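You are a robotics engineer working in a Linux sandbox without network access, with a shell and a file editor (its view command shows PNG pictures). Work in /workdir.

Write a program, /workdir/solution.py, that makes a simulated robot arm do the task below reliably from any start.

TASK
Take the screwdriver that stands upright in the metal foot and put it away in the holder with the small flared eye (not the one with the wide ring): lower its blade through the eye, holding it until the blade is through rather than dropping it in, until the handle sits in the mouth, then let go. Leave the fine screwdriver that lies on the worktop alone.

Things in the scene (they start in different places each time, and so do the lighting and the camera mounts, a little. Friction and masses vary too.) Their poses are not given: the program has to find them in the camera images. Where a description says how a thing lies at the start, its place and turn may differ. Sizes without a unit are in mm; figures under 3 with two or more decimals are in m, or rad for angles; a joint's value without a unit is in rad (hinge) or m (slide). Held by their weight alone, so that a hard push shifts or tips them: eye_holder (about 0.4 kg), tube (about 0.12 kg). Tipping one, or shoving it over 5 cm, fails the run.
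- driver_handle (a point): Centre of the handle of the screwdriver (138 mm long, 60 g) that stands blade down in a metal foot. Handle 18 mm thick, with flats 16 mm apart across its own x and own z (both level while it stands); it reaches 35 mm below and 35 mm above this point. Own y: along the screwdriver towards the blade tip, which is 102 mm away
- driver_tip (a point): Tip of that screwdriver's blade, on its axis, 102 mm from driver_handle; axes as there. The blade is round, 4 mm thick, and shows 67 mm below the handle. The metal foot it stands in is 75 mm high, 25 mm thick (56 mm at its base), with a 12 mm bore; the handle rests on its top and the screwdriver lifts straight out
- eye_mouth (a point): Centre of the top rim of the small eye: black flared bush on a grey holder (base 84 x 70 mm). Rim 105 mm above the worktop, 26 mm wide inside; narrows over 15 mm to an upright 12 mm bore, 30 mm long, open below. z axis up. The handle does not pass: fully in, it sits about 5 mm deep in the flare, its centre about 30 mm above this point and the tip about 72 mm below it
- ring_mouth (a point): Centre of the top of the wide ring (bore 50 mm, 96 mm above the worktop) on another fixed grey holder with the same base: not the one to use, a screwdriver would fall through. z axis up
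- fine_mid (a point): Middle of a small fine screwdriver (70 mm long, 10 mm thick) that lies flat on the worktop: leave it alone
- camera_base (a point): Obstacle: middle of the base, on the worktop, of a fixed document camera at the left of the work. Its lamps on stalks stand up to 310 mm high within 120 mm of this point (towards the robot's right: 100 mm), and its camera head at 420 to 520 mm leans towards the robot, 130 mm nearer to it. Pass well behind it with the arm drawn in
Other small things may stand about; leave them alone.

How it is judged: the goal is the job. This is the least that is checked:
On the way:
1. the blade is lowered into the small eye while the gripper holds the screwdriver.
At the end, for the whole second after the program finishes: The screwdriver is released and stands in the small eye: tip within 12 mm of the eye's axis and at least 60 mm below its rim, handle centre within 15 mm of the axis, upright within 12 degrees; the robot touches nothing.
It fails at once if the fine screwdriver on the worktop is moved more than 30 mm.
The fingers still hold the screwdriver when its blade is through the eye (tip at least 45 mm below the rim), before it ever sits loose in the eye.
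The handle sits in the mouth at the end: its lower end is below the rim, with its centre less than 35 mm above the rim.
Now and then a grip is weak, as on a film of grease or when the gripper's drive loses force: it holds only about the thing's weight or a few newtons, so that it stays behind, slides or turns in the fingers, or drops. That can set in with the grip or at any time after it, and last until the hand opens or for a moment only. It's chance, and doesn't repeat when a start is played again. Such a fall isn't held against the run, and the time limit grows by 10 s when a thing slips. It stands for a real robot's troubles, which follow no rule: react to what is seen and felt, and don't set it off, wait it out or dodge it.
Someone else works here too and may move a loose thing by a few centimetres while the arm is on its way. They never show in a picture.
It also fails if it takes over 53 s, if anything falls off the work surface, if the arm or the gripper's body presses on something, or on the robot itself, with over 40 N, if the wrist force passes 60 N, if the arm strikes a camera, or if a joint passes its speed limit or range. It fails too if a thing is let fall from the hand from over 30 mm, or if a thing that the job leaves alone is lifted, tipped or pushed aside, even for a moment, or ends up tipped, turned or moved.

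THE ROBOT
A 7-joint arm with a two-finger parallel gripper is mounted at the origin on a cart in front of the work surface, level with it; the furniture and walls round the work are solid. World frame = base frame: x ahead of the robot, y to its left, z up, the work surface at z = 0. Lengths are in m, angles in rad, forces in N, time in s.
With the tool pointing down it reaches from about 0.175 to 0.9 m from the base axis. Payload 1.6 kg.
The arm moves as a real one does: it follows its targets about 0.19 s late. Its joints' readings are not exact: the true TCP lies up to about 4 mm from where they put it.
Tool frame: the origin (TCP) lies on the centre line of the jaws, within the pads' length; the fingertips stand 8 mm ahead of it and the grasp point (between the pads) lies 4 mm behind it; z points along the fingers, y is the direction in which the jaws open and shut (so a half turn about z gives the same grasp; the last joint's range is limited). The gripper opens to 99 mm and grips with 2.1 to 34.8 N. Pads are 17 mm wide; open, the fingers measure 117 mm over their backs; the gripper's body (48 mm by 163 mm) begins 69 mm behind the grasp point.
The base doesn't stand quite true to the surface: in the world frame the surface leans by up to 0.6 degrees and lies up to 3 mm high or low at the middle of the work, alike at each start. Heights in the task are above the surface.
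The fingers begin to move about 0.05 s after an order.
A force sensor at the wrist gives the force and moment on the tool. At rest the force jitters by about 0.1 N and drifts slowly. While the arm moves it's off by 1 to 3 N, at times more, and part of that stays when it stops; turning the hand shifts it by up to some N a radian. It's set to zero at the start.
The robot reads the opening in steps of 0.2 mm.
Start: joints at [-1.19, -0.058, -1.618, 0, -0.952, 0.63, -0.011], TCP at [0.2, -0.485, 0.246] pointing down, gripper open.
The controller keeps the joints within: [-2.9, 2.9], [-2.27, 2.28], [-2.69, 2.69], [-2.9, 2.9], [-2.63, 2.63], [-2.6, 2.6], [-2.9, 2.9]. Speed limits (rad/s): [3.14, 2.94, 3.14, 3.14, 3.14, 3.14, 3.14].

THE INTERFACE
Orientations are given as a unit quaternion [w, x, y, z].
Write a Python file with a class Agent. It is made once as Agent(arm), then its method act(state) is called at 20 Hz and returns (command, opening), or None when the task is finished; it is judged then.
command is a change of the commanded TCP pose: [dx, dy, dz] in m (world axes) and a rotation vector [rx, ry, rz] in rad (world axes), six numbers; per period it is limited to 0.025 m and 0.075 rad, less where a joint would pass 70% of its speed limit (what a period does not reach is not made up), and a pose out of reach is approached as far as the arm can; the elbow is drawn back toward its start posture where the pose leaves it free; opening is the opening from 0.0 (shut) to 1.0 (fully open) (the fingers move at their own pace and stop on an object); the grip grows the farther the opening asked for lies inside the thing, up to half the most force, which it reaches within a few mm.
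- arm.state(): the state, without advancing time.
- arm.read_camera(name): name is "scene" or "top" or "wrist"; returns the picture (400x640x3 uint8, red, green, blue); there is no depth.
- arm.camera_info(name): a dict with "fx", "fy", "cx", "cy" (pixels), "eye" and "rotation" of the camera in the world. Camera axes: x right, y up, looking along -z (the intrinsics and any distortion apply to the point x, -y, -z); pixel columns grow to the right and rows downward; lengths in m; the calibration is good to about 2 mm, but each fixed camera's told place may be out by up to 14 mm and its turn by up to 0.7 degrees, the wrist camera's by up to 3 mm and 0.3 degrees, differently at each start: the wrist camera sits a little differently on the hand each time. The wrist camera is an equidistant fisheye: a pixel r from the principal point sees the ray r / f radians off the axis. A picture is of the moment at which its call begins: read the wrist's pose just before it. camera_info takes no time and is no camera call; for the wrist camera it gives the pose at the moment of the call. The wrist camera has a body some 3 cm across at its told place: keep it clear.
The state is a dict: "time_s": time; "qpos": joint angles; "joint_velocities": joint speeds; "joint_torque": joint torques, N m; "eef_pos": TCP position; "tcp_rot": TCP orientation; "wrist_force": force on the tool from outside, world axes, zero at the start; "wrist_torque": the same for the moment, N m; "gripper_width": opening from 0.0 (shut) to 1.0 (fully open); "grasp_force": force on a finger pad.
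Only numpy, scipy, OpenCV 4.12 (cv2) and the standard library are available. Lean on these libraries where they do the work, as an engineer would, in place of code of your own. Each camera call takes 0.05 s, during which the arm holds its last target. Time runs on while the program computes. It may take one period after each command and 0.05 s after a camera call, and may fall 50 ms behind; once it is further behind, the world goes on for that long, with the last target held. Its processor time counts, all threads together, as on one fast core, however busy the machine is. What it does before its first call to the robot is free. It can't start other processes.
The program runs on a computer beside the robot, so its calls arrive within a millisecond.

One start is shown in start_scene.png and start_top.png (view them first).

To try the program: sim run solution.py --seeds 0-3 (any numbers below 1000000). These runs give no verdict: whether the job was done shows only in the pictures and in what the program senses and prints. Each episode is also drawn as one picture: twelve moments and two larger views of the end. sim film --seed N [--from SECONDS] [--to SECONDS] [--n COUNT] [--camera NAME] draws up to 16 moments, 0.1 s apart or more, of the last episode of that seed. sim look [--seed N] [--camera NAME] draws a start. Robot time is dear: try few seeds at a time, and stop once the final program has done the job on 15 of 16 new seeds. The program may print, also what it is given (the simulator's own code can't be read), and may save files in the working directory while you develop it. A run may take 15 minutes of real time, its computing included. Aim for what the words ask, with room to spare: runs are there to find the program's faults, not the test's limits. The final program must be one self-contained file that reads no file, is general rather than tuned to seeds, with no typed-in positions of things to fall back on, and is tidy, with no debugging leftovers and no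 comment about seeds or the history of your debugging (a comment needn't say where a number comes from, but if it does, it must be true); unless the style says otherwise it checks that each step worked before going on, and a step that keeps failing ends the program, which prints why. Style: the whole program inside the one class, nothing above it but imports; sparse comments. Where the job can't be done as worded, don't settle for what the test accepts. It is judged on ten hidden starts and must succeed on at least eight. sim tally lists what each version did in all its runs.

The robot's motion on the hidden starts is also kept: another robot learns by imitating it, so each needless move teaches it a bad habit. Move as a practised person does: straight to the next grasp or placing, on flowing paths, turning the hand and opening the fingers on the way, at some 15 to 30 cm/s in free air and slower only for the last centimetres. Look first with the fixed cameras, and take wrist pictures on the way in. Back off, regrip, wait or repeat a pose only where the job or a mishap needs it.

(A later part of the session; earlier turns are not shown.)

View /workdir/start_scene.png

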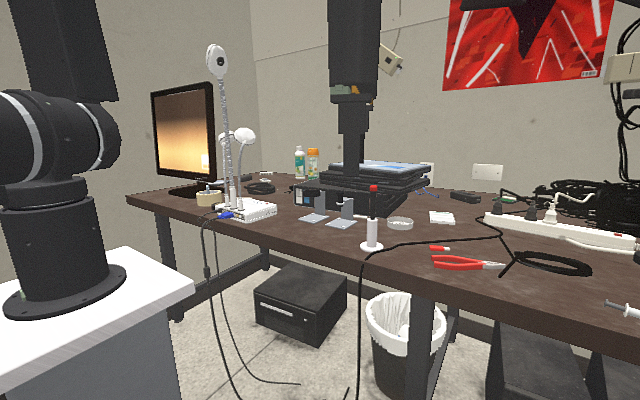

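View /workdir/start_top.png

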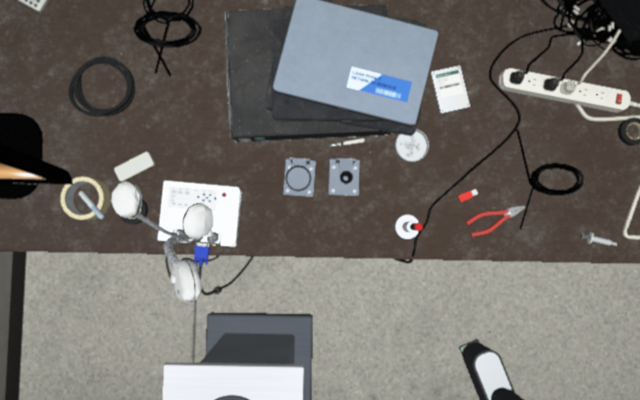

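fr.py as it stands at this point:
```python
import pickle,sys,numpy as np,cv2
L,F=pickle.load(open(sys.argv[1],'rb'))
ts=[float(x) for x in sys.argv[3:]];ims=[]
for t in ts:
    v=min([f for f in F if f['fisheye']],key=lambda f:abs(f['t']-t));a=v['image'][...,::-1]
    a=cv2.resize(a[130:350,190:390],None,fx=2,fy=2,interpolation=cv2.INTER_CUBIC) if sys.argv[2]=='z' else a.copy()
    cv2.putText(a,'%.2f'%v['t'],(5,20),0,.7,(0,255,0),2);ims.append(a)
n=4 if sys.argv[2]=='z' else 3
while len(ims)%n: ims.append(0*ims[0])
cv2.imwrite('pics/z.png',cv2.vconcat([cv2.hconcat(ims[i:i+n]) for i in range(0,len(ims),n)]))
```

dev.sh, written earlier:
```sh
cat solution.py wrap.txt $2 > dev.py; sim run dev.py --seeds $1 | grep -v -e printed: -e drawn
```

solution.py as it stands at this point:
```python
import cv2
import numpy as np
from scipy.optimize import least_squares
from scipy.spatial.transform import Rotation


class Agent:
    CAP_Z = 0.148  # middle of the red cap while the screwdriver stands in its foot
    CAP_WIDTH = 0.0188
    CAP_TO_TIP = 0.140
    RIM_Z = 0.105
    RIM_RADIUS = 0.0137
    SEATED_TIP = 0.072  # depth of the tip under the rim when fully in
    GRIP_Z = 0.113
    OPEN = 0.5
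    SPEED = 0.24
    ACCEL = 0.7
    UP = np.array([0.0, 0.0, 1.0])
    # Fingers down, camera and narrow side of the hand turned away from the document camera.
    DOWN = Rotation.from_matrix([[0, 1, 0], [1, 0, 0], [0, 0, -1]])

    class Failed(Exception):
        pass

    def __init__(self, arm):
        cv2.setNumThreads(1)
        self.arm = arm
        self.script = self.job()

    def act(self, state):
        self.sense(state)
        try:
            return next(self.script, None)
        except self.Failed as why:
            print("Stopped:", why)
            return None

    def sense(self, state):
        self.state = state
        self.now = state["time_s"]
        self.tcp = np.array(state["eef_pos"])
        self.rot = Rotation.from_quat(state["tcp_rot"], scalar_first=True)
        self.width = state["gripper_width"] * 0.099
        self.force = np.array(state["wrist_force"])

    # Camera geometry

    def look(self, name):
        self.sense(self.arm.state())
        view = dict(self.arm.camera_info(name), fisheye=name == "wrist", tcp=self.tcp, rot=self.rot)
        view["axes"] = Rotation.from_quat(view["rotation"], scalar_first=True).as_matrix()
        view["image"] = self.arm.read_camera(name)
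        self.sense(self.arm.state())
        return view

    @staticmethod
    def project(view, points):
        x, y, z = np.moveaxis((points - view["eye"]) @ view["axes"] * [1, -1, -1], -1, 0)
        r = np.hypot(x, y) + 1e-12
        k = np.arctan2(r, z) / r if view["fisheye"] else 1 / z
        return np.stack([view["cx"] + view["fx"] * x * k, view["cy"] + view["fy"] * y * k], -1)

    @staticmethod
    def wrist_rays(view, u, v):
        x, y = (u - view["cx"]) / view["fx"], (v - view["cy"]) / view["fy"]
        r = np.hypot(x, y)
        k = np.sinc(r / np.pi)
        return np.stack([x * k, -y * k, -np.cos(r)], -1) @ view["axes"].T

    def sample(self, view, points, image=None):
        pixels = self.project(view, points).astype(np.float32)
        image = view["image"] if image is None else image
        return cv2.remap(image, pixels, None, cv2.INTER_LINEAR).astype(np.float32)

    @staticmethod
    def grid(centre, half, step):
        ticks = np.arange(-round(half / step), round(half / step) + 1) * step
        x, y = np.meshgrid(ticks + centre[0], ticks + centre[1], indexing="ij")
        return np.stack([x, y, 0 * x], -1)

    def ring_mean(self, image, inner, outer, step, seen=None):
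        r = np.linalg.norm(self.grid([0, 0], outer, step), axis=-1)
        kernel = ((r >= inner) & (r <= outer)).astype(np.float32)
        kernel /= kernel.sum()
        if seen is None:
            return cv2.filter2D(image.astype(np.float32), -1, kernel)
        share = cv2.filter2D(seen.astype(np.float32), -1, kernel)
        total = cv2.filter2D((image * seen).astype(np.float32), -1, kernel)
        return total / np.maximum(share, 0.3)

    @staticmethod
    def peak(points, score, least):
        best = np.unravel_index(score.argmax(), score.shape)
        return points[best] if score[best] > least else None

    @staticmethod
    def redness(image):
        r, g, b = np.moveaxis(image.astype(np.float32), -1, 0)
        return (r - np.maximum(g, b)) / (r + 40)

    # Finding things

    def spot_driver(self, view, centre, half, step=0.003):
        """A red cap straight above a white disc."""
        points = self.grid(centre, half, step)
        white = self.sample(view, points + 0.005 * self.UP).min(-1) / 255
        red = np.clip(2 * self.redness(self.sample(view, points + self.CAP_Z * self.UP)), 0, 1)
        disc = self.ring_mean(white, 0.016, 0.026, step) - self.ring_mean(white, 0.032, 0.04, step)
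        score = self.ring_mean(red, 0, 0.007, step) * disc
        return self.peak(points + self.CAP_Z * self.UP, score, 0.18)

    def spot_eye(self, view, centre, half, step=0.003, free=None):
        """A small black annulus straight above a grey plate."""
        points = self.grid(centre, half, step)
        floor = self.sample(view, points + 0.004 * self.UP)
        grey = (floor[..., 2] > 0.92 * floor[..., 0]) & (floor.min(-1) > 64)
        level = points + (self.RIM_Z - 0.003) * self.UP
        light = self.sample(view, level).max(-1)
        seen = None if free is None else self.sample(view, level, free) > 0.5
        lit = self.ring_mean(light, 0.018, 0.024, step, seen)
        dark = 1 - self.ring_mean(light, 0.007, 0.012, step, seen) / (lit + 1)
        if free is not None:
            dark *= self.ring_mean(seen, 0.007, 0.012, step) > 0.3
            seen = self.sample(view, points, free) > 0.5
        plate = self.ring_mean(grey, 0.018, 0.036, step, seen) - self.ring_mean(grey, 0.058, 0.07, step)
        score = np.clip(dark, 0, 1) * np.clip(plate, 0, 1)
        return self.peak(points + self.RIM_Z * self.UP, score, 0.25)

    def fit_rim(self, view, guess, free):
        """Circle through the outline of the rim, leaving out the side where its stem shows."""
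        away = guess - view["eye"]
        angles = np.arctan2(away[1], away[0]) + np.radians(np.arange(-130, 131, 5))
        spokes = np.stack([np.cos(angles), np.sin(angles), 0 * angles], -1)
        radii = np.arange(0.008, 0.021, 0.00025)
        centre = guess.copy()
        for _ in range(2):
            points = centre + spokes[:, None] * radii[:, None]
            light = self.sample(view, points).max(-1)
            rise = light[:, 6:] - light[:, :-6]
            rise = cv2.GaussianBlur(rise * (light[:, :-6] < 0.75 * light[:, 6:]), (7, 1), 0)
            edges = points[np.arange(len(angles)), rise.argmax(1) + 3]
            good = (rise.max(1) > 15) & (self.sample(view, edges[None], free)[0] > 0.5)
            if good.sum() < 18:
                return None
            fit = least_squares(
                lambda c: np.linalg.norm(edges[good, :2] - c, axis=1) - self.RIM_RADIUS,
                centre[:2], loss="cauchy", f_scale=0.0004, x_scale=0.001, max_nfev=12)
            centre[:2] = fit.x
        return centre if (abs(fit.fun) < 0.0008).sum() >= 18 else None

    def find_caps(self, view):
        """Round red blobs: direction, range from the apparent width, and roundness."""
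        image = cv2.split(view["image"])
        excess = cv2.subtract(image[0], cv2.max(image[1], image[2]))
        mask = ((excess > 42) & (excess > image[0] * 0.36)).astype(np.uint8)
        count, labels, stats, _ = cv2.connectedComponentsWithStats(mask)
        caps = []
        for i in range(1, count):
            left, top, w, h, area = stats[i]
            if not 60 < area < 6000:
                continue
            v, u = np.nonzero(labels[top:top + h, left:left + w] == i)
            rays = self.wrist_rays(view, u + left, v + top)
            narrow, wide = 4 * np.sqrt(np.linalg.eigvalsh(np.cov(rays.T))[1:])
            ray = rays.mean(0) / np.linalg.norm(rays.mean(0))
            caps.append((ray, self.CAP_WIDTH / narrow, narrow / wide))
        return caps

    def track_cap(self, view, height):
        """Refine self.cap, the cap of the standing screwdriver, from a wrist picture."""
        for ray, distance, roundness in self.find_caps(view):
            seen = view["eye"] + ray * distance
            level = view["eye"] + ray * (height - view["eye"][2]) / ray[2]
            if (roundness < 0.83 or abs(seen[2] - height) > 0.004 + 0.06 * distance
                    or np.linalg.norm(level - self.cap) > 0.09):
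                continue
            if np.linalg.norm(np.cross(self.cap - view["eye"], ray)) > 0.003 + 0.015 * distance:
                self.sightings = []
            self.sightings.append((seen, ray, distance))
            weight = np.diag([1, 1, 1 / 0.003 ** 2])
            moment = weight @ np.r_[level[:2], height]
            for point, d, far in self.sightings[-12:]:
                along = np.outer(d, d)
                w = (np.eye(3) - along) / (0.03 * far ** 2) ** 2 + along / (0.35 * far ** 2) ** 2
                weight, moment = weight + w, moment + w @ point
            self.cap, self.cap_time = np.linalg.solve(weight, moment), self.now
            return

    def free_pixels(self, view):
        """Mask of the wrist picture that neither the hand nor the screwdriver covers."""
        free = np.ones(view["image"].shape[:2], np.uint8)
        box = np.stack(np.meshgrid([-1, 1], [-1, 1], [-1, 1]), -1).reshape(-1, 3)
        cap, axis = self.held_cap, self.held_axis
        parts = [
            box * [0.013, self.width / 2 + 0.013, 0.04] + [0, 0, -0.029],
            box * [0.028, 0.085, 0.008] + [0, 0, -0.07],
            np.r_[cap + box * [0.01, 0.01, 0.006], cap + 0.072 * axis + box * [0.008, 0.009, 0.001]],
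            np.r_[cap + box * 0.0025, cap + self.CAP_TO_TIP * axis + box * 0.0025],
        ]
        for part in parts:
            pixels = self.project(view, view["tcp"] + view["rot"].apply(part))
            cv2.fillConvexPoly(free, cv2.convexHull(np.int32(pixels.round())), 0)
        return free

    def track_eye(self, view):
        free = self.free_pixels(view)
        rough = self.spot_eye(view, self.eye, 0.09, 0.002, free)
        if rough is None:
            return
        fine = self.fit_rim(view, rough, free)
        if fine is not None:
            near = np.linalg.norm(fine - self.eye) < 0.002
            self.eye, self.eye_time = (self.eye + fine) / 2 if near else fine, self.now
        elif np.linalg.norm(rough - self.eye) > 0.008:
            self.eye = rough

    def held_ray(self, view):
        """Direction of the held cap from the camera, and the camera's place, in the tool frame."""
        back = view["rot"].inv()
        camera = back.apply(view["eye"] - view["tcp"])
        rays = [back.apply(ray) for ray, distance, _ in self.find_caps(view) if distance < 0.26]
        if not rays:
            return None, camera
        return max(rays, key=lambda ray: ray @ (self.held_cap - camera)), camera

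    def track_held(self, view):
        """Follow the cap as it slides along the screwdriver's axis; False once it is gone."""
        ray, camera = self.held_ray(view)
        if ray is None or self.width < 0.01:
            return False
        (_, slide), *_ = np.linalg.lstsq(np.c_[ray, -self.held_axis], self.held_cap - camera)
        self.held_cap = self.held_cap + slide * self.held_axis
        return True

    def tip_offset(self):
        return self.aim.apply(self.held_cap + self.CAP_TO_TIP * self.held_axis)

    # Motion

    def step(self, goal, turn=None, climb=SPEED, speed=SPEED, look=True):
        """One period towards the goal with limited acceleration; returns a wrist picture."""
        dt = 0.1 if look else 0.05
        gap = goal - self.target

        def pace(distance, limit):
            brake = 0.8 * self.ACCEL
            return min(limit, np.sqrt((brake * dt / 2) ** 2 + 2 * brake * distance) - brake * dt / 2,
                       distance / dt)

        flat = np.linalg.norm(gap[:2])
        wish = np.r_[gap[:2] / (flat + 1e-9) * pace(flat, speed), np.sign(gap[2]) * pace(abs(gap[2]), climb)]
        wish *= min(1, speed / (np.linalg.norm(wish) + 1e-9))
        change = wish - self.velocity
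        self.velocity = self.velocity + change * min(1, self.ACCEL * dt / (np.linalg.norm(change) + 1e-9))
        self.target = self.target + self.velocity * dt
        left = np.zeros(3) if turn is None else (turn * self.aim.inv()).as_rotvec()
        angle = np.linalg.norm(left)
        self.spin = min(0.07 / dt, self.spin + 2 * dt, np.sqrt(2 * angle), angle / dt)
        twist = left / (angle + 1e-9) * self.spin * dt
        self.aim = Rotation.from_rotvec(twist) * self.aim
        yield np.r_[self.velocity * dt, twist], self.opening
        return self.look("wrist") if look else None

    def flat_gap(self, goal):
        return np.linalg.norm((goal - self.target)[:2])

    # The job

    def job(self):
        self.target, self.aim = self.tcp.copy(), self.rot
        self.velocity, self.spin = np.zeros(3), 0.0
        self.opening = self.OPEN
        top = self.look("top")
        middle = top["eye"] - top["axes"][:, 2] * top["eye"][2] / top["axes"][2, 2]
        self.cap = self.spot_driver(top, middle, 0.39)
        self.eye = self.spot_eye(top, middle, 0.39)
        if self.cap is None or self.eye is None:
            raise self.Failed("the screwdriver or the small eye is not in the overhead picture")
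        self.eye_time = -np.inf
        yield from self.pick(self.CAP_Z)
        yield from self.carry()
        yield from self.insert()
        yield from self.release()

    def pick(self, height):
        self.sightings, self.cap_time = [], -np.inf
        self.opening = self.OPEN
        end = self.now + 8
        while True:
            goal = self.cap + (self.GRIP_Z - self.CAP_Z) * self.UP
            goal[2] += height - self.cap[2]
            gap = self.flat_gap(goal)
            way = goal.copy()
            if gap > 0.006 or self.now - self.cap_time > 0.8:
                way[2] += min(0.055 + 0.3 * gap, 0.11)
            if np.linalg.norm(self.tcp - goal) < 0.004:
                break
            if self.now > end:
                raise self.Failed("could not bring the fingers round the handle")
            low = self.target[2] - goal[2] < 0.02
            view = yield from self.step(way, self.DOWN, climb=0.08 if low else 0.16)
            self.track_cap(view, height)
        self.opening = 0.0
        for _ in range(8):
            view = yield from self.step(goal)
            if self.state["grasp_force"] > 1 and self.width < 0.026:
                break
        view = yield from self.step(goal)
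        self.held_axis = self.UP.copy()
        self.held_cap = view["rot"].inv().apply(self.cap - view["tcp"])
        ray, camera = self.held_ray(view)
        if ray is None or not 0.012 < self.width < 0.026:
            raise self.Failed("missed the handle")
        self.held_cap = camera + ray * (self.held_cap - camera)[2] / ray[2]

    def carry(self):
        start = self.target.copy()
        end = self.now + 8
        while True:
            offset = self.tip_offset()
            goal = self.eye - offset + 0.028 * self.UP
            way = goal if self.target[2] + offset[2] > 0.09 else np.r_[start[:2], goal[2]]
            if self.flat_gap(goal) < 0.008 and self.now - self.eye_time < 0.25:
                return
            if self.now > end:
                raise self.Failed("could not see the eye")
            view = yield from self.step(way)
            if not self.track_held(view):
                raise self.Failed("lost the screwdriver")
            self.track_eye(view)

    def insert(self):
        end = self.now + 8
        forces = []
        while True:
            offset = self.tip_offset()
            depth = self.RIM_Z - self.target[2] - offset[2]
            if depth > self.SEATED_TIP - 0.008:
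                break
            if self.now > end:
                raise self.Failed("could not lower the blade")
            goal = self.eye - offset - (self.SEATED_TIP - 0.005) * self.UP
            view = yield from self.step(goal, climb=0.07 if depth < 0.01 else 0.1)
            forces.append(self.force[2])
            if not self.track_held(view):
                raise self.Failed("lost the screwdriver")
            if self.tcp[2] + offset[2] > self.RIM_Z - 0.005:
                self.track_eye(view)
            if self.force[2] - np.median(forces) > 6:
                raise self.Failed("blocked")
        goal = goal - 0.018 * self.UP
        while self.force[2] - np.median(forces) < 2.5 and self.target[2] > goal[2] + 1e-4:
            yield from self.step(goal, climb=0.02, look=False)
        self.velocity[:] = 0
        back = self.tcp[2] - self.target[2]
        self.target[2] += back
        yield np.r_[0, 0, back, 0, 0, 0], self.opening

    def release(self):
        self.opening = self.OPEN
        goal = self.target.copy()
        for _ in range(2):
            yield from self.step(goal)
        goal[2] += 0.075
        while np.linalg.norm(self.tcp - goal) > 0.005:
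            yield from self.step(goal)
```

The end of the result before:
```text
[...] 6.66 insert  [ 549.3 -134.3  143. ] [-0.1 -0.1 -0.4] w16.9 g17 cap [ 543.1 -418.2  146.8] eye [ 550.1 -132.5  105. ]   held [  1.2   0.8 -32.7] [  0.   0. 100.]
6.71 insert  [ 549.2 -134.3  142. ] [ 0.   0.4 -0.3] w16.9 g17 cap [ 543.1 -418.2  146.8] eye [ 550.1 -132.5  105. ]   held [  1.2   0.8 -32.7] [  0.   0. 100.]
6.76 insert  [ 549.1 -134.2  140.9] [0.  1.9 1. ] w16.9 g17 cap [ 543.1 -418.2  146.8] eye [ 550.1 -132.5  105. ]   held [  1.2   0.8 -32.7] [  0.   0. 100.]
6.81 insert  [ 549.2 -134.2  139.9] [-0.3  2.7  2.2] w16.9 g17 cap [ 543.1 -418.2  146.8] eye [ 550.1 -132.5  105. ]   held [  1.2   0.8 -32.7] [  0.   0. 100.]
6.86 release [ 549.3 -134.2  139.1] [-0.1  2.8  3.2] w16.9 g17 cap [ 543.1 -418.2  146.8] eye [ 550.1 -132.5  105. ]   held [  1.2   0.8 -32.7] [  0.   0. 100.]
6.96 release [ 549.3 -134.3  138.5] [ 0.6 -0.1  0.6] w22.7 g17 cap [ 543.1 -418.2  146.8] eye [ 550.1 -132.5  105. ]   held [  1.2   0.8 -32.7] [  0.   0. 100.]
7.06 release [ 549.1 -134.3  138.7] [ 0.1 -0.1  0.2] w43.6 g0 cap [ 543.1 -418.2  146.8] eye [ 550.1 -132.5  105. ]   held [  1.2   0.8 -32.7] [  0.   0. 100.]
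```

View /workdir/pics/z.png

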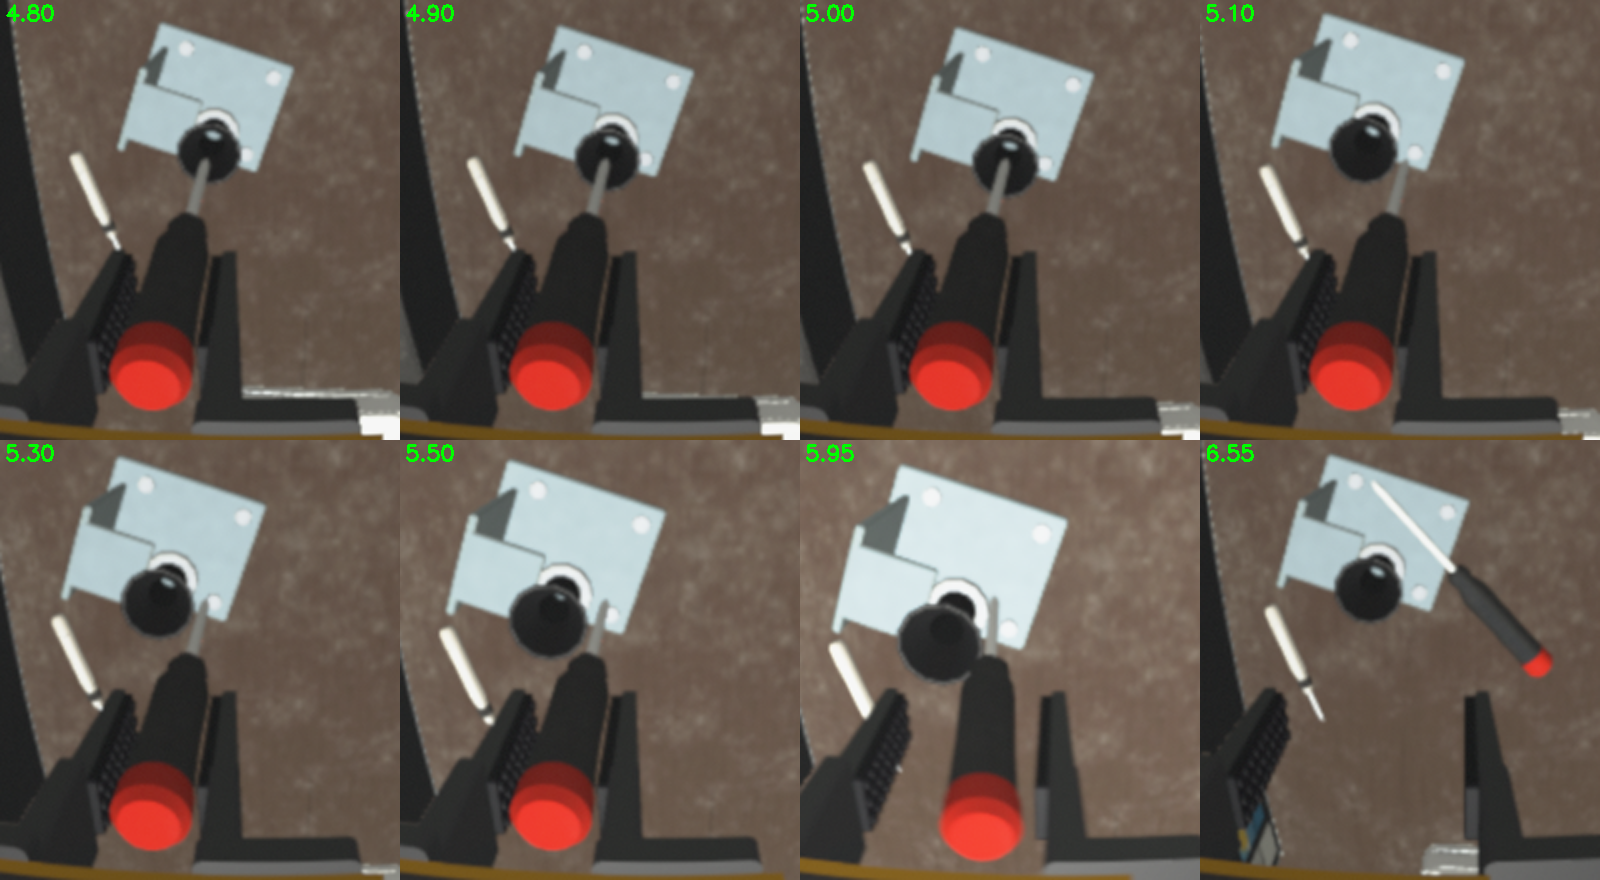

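```bash
cd /workdir; cat > t3.py <<'E'
import pickle,glob,sys,numpy as np,solution,time
from scipy.optimize import least_squares
np.set_printoptions(precision=1,suppress=True,linewidth=220)
A=solution.Agent(None)
for f in sorted(glob.glob('d/e*')):
    L,F=pickle.load(open(f,'rb'));print(f)
    for v in F:
        l=min(L,key=lambda l:abs(l['now']-v['t']-.05))
        if l['ph'] not in('carry','insert'): continue
        A.held_cap,A.held_axis,A.width=l['held_cap'],l['held_axis'],l['width']
        t=time.process_time()
        free=A.free_pixels(v);r=A.spot_eye(v,l['eye'],.09,.002,free)
        c=A.fit_rim(v,l['eye'],free)
        t=time.process_time()-t
        if c is None: print('%.2f'%v['t'],r if r is None else r*1e3,None,'%.0f'%(v['tcp'][2]*1e3));continue
        out=[]
        for R in (.013,.0137,.0144):
            A.RIM_RADIUS=R;x=A.fit_rim(v,c,free);out.append(None if x is None else x[:2]*1e3)
        A.RIM_RADIUS=.0137
        print('%.2f'%v['t'],r if r is None else r*1e3,*out,'%.0f'%(v['tcp'][2]*1e3),'%.0fms'%(t*1e3))
E
python3 t3.py;  python3 fr.py d/e18045940.pkl z 5.3 5.5 5.7 5.9 6.1 6.2 7 7.6
```

View /workdir/pics/z.png

```text
d/e18042333.pkl
3.35 [ 497.8 -256.9  105. ] None 114
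3.45 [ 497.3 -255.7  105. ] [ 496.4 -256.3] [ 497.3 -255.7] [ 497.6 -255.2] 114 12ms
3.55 [ 497.2 -255.8  105. ] [ 496.3 -256.3] [ 497.2 -255.8] [ 497.6 -255.3] 115 11ms
3.65 [ 499.1 -255.8  105. ] [ 496.  -256.4] [ 497.  -255.9] [ 497.2 -255.6] 122 11ms
3.75 [ 499.  -256.1  105. ] [ 496.  -256.6] [ 496.9 -256.4] [ 497.3 -255.9] 137 11ms
3.85 [ 499.1 -256.4  105. ] [ 496.5 -257.3] [ 497.1 -256.7] [ 497.5 -256. ] 158 11ms
3.95 [ 499.1 -256.6  105. ] [ 496.5 -257.4] [ 497.2 -256.8] [ 497.5 -256.2] 181 16ms
4.05 [ 499.2 -256.8  105. ] [ 496.5 -257.3] [ 497.2 -256.9] [ 497.6 -256.3] 204 15ms
4.15 [ 497.4 -256.8  105. ] [ 497.6 -257.7] [ 497.7 -256.8] [ 497.9 -256.2] 223 16ms
4.25 [ 497.5 -256.9  105. ] [ 496.8 -257.1] [ 497.6 -256.9] [ 498.1 -256.4] 238 15ms
4.35 [ 497.8 -256.8  105. ] [ 498.1 -255.8] [ 498.1 -256.6] [ 498.1 -257.4] 247 16ms
4.45 [ 498.1 -256.8  105. ] [ 498.5 -256. ] [ 498.3 -256.9] [ 498.3 -257.6] 251 15ms
4.55 [ 500.4 -257.1  105. ] [ 499.5 -257.2] [ 498.6 -257.4] [ 498.5 -258.1] 248 16ms
4.65 [ 498.5 -257.6  105. ] [ 499.5 -257.7] [ 498.6 -258. ] [ 498.6 -258.9] 243 16ms
4.75 [ 498.6 -257.9  105. ] [ 499.4 -257.7] [ 498.7 -258.3] [ 498.7 -259. ] 237 16ms
4.85 [ 498.6 -258.1  105. ] [ 498.2 -257.6] [ 498.6 -258.2] [ 498.7 -259. ] 230 16ms
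4.95 [ 498.7 -258.1  105. ] [ 498.3 -257.4] [ 498.7 -258.2] [ 498.7 -258.8] 223 15ms
5.05 [ 500.7 -256.1  105. ] [ 498.1 -257.4] [ 498.7 -258.2] [ 498.6 -258.6] 217 16ms
5.15 [ 500.6 -256.2  105. ] [ 499.5 -258.2] [ 498.5 -258.3] [ 498.5 -259. ] 210 15ms
5.25 [ 500.6 -256.2  105. ] [ 499.5 -258. ] [ 498.5 -258.1] [ 498.4 -258.8] 203 16ms
5.35 [ 500.6 -256.2  105. ] [ 498.2 -256.9] [ 498.5 -258.1] [ 498.3 -258.7] 195 16ms
5.45 [ 500.6 -256.2  105. ] [ 497.9 -257.4] [ 498.5 -258.1] [ 498.3 -258.5] 186 16ms
5.55 [ 500.6 -256.2  105. ] None [ 498.4 -258.3] [ 498.5 -257.7] 175 11ms
5.65 [ 500.6 -256.2  105. ] None [ 498.4 -258.4] [ 498.5 -257.1] 165 11ms
5.75 [ 498.6 -258.2  105. ] None [ 498.2 -258.6] [ 498.5 -257.3] 156 11ms
d/e18045940.pkl
2.86 None None 114
2.96 None None 114
3.06 None None 115
3.16 None None 121
3.26 None None 136
3.36 None None 158
3.46 None None 182
3.56 None None 204
3.66 None None 223
3.76 None None 238
3.86 None None 249
3.96 None None 253
4.06 None None 251
4.16 None None 245
4.26 None None 241
4.36 None None 241
4.46 None None 241
4.56 None None 241
4.66 None None 241
4.76 None None 241
4.86 [ 550.4 -132.9  105. ] [ 550.1 -134.1] [ 550.4 -132.9] None 241 10ms
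4.96 [ 552.3 -128.7  105. ] [ 550.  -133.6] [ 550.2 -132.5] [ 550.5 -131.2] 241 11ms
5.06 [ 550.2 -132.5  105. ] [ 549.9 -133.4] [ 550.1 -132.4] [ 550.6 -131. ] 241 11ms
5.16 [ 550.2 -132.5  105. ] None [ 550.1 -132.4] [ 550.5 -131.2] 241 11ms
5.26 [ 550.2 -132.4  105. ] [ 549.8 -133.2] [ 550.2 -132.3] [ 550.5 -130.9] 239 11ms
5.36 [ 550.2 -132.5  105. ] None [ 550.2 -132.5] None 233 10ms
5.46 [ 550.2 -132.5  105. ] [ 549.6 -133.4] [ 550.2 -132.4] [ 550.5 -131.1] 226 10ms
5.56 [ 550.2 -132.5  105. ] None [ 550.2 -132.5] [ 550.5 -131.1] 220 11ms
5.66 [ 552.1 -130.5  105. ] [ 549.6 -133.6] [ 550.1 -132.6] [ 550.4 -131.1] 213 10ms
5.76 [ 552.1 -130.5  105. ] None [ 550.  -132.7] [ 550.4 -131.1] 206 10ms
5.86 [ 552.1 -130.5  105. ] [ 549.6 -133.8] [ 550.  -132.7] [ 550.3 -131.3] 199 10ms
5.96 [ 552.1 -130.5  105. ] [ 549.6 -134.1] [ 549.9 -133. ] [ 550.4 -131.5] 189 11ms
6.06 [ 552.1 -130.5  105. ] [ 549.4 -133.7] [ 549.8 -132.8] [ 550.1 -131.7] 179 11ms
6.16 [ 552.1 -130.5  105. ] [ 549.2 -133.6] [ 549.8 -132.9] None 169 11ms
6.26 [ 550.1 -130.5  105. ] None [ 549.7 -133. ] [ 550.  -131.6] 159 16ms
d/e18055574.pkl
2.40 None None 114
2.50 None None 114
2.60 None None 115
2.70 None None 121
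2.80 None None 136
2.90 None None 158
3.00 None None 181
3.10 None None 203
3.20 None None 222
3.30 None None 237
3.40 None None 247
3.50 None None 251
3.60 None None 248
3.70 None None 242
3.80 None None 238
3.90 None None 238
4.00 None None 237
4.10 None None 237
4.20 None None 237
4.30 [ 557.8 -209.3  105. ] [ 555.5 -214.2] [ 555.7 -213.5] [ 555.8 -211.9] 237 18ms
4.40 [ 557.6 -209.4  105. ] [ 555.7 -212.9] [ 555.4 -213.6] [ 556.  -214.2] 237 16ms
4.50 [ 557.4 -209.5  105. ] [ 555.6 -212.8] [ 555.2 -213.5] [ 555.6 -214.3] 236 14ms
4.60 [ 555.2 -213.6  105. ] [ 555.1 -213. ] [ 554.9 -213.7] [ 554.7 -214.6] 233 15ms
4.70 [ 555.  -213.7  105. ] [ 555.  -213.2] [ 554.8 -213.9] [ 554.4 -214.8] 228 15ms
4.80 [ 555.  -213.8  105. ] [ 555.3 -213.3] [ 555.  -213.9] [ 554.8 -214.9] 221 15ms
4.90 [ 557.  -209.9  105. ] [ 555.1 -213.4] [ 554.9 -214. ] [ 554.9 -215. ] 215 12ms
5.00 [ 557.  -209.9  105. ] [ 555.  -213.4] [ 554.9 -214.2] [ 554.5 -215.1] 208 11ms
5.10 [ 573.  -221.9  105. ] None 200
5.20 [ 573.  -221.9  105. ] None 193
5.30 [ 573.  -221.9  105. ] None 183
5.40 [ 573.  -221.9  105. ] None 173
5.50 [ 573.  -221.9  105. ] None 163
```

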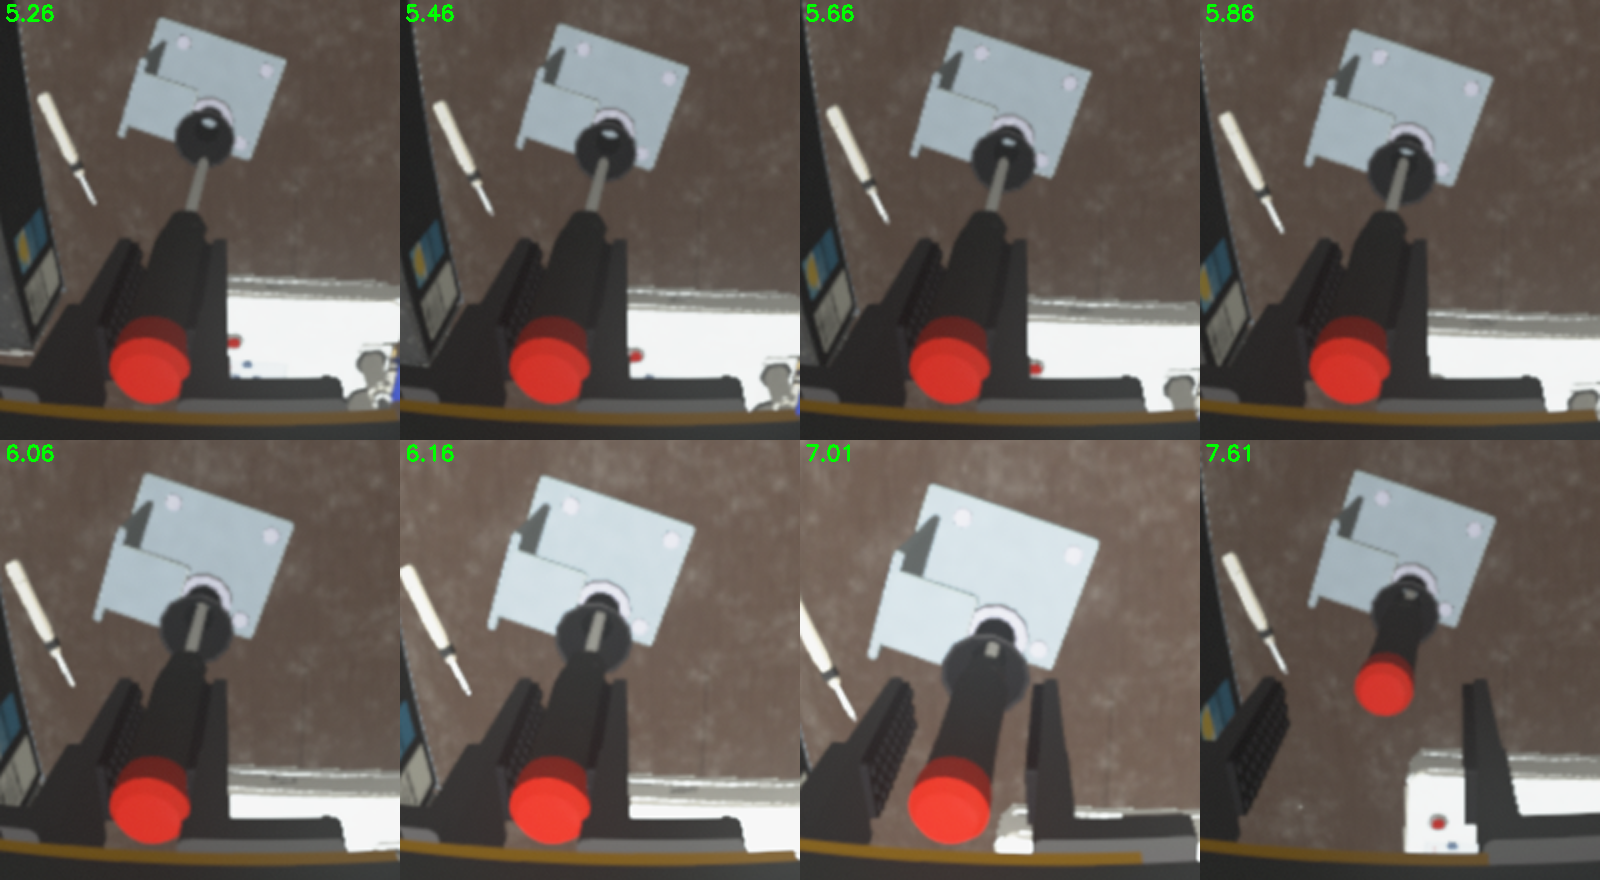

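```bash
cd /workdir; python3 - <<'E'
s=open('solution.py').read()
s=s.replace('''        level = points + (self.RIM_Z - 0.003) * self.UP
''','''        rim = points + (self.RIM_Z + self.surface) * self.UP
        level = rim - 0.003 * self.UP
''').replace("return self.peak(points + self.RIM_Z * self.UP, score, 0.25)","return self.peak(rim, score, 0.25)")
s=s.replace('''        change = wish - self.velocity
        self.velocity = self.velocity + change * min(1, self.ACCEL * dt / (np.linalg.norm(change) + 1e-9))
''','''        for part in (slice(0, 2), slice(2, 3)):
            change = wish[part] - self.velocity[part]
            self.velocity[part] += change * min(1, self.ACCEL * dt / (np.linalg.norm(change) + 1e-9))
        self.velocity *= min(1, self.SPEED / (np.linalg.norm(self.velocity) + 1e-9))
''')
a=s.index("    def flat_gap")
s=s[:a]+'''    def halt(self):
        """Take back the part of the command that the arm has not yet followed."""
        back = self.tcp - self.target
        back *= min(1, 0.024 / (np.linalg.norm(back) + 1e-9))
        self.target, self.velocity = self.target + back, np.zeros(3)
        yield np.r_[back, 0, 0, 0], self.opening

    @staticmethod
    def apart(a, b):
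        return np.linalg.norm((a - b)[:2])

    # The job

    def job(self):
        self.target, self.aim = self.tcp.copy(), self.rot
        self.velocity, self.spin = np.zeros(3), 0.0
        self.opening, self.surface = self.OPEN, 0.0
        top = self.look("top")
        middle = top["eye"] - top["axes"][:, 2] * top["eye"][2] / top["axes"][2, 2]
        self.cap = self.spot_driver(top, middle, 0.39)
        self.eye = self.spot_eye(top, middle, 0.39)
        if self.cap is None or self.eye is None:
            raise self.Failed("the screwdriver or the small eye is not in the overhead picture")
        self.eye_time = -np.inf
        self.unchecked = self.cap.copy()
        yield from self.pick(self.CAP_Z)
        self.surface = self.cap[2] - self.CAP_Z
        self.eye[2] = self.RIM_Z + self.surface
        r = yield from self.deliver()
        print(r)
        yield from self.release()

    def pick(self, height):
        self.sightings, self.cap_time = [], -np.inf
        self.opening = self.OPEN
        end = self.now + 8
        while True:
            goal = np.r_[self.cap[:2], height + self.GRIP_Z - self.CAP_Z]
            gap = self.apart(goal, self.target)
            way = goal.copy()
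            if gap > 0.006 or self.now - self.cap_time > 0.8:
                way[2] += min(0.055 + 0.3 * gap, 0.11)
            if np.linalg.norm(self.tcp - goal) < 0.004:
                break
            if self.now > end:
                raise self.Failed("could not bring the fingers round the handle")
            low = self.target[2] - goal[2] < 0.02
            view = yield from self.step(way, self.DOWN, climb=0.08 if low else 0.16)
            self.track_cap(view, height)
            if self.sightings and self.unchecked is not None:
                self.eye[:2] += (self.cap - self.unchecked)[:2]
                self.unchecked = None
        self.opening = 0.0
        for _ in range(8):
            view = yield from self.step(goal)
            if self.state["grasp_force"] > 1 and self.width < 0.026:
                break
        view = yield from self.step(goal)
        self.held_axis = self.UP.copy()
        self.held_cap = view["rot"].inv().apply(self.cap - view["tcp"])
        ray, camera = self.held_ray(view)
        if ray is None or not 0.012 < self.width < 0.026:
            raise self.Failed("missed the handle")
        self.held_cap = camera + ray * (self.held_cap - camera)[2] / ray[2]

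    def deliver(self):
        socket, forces, threaded, blocked = self.target.copy(), [], False, False
        end, waiting = self.now + 14, 0
        while self.now < end:
            offset = self.tip_offset()
            tip = self.target + offset
            height = tip[2] - self.eye[2]
            miss = self.apart(tip, self.eye)
            fresh = self.now - self.eye_time < 0.25
            threaded = miss < 0.005 and (threaded or fresh and self.tcp[2] + offset[2] < self.eye[2] - 0.02)
            blocked = blocked and height < 0.01
            if threaded and height < 0.008 - self.SEATED_TIP:
                yield from self.seat(np.median(forces))
                return "seated"
            lowering = (threaded or fresh and miss < (0.01 if height > 0.015 else 0.005)) and not blocked
            goal, climb = self.eye - offset + 0.028 * self.UP, self.SPEED
            if lowering:
                goal[2] -= 0.023 + self.SEATED_TIP
                climb = 0.07 if height > -0.01 else 0.1
            elif self.velocity[2] < -0.04 and height < 0.02:
                yield from self.halt()
                continue
            elif height < (-0.015 if self.apart(self.target, socket) < 0.01 else 0.012):
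                goal[:2] = self.target[:2]
            view = yield from self.step(goal, climb=climb)
            if not self.track_held(view):
                return "lost"
            self.track_eye(view)
            forces = forces + [self.force[2]] if lowering else []
            if lowering and self.force[2] - np.median(forces) > 5:
                blocked, threaded = True, False
            # An eye that is not where it was expected is probably hidden behind the handle.
            waiting = waiting + 1 if not fresh and not threaded and miss < 0.004 else 0
            if waiting > 4:
                behind = (self.tcp - view["eye"]) * [1, 1, 0]
                self.eye = self.eye + 0.03 * behind / np.linalg.norm(behind)
        raise self.Failed("could not get the blade into the eye")

    def seat(self, rest_force):
        goal = self.eye - self.tip_offset() - (self.SEATED_TIP + 0.008) * self.UP
        while self.force[2] - rest_force < 3 and self.target[2] > goal[2] + 1e-4:
            yield from self.step(goal, climb=0.02, look=False)
        yield from self.halt()

    def release(self):
        self.opening = self.OPEN
        goal = self.target.copy()
        for _ in range(2):
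            yield from self.step(goal)
        goal[2] += 0.075
        while np.linalg.norm(self.tcp - goal) > 0.005:
            yield from self.step(goal)
'''
open('solution.py','w').write(s)
E
sh dev.sh 5-14
```

```text
seed 5: ran (8.15 s, 0.15 s of it while the program computed)
  peaks (forces smoothed over 0.04 s; joint_speed as a share of its limit): {'wrist_N': 6.29, 'joint_speed': 0.35}
    seated
    d/e18187417.pkl pick@0.1 deliver@3.1 release@5.9 -@6.8
seed 6: ran (8.44 s, 0.14 s of it while the program computed)
  peaks (forces smoothed over 0.04 s; joint_speed as a share of its limit): {'wrist_N': 6.93, 'joint_speed': 0.35}
    seated
    d/e18190903.pkl pick@0.1 deliver@3.2 release@6.2 -@7.1
seed 7: ran (9.42 s, 0.07 s of it while the program computed)
  peaks (forces smoothed over 0.04 s; joint_speed as a share of its limit): {'wrist_N': 6.59, 'joint_speed': 0.35}
    seated
    d/e18194262.pkl pick@0.1 deliver@3.5 release@7.2 -@8.1
seed 8: ran (9.76 s, 0.06 s of it while the program computed)
  peaks (forces smoothed over 0.04 s; joint_speed as a share of its limit): {'wrist_N': 7.98, 'joint_speed': 0.35}; upsets: ['eye_holder was moved 16 mm at 5.1 s']
    seated
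    d/e18220894.pkl pick@0.1 deliver@2.6 release@7.5 -@8.4
seed 9: stopped at 9.40 s: the program stopped with an error, or used up its computing time (9.4 s, 0.05 s of it while the program computed)
  peaks (forces smoothed over 0.04 s; joint_speed as a share of its limit): {'wrist_N': 6.89, 'joint_speed': 0.35}; upsets: ['eye_holder was moved 22 mm at 6.3 s']
    Traceback (most recent call last):
      File "/workdir/dev.py", line 404, in act
        pickle.dump((s.L,s.F),open(n,'wb'))
        ~~~~~~~~~~~^^^^^^^^^^^^^^^^^^^^^^^^
    OSError: [Errno 27] File too large
    seated
    d/e18261619.pkl pick@0.1 deliver@3.6 release@8.5 -@9.4
seed 10: ran (5.9 s, 0.05 s of it while the program computed)
  peaks (forces smoothed over 0.04 s; joint_speed as a share of its limit): {'wrist_N': 1.54, 'joint_speed': 0.35}
    lost
    d/e18221402.pkl pick@0.1 deliver@3.4 release@3.9 -@4.6
seed 11: ran (8.38 s, 0.08 s of it while the program computed)
  peaks (forces smoothed over 0.04 s; joint_speed as a share of its limit): {'wrist_N': 6.82, 'joint_speed': 0.35}
    seated
    d/e18249945.pkl pick@0.1 deliver@2.9 release@6.1 -@7.0
seed 12: stopped at 15.07 s: the force at the wrist passed 60 N (15.07 s)
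  peaks (forces smoothed over 0.04 s; joint_speed as a share of its limit): {'wrist_N': 60.7, 'joint_speed': 0.34}
seed 13: ran (9.38 s, 0.13 s of it while the program computed)
  peaks (forces smoothed over 0.04 s; joint_speed as a share of its limit): {'wrist_N': 5.86, 'joint_speed': 0.35}; upsets: ['eye_holder was moved 32 mm at 1.7 s']
    seated
    d/e18261132.pkl pick@0.1 deliver@3.7 release@7.1 -@8.0
seed 14: ran (8.66 s, 0.06 s of it while the program computed)
  peaks (forces smoothed over 0.04 s; joint_speed as a share of its limit): {'wrist_N': 8.07, 'joint_speed': 0.35}
    seated
    d/e18280131.pkl pick@0.1 deliver@3.6 release@6.5 -@7.4
10 run
```

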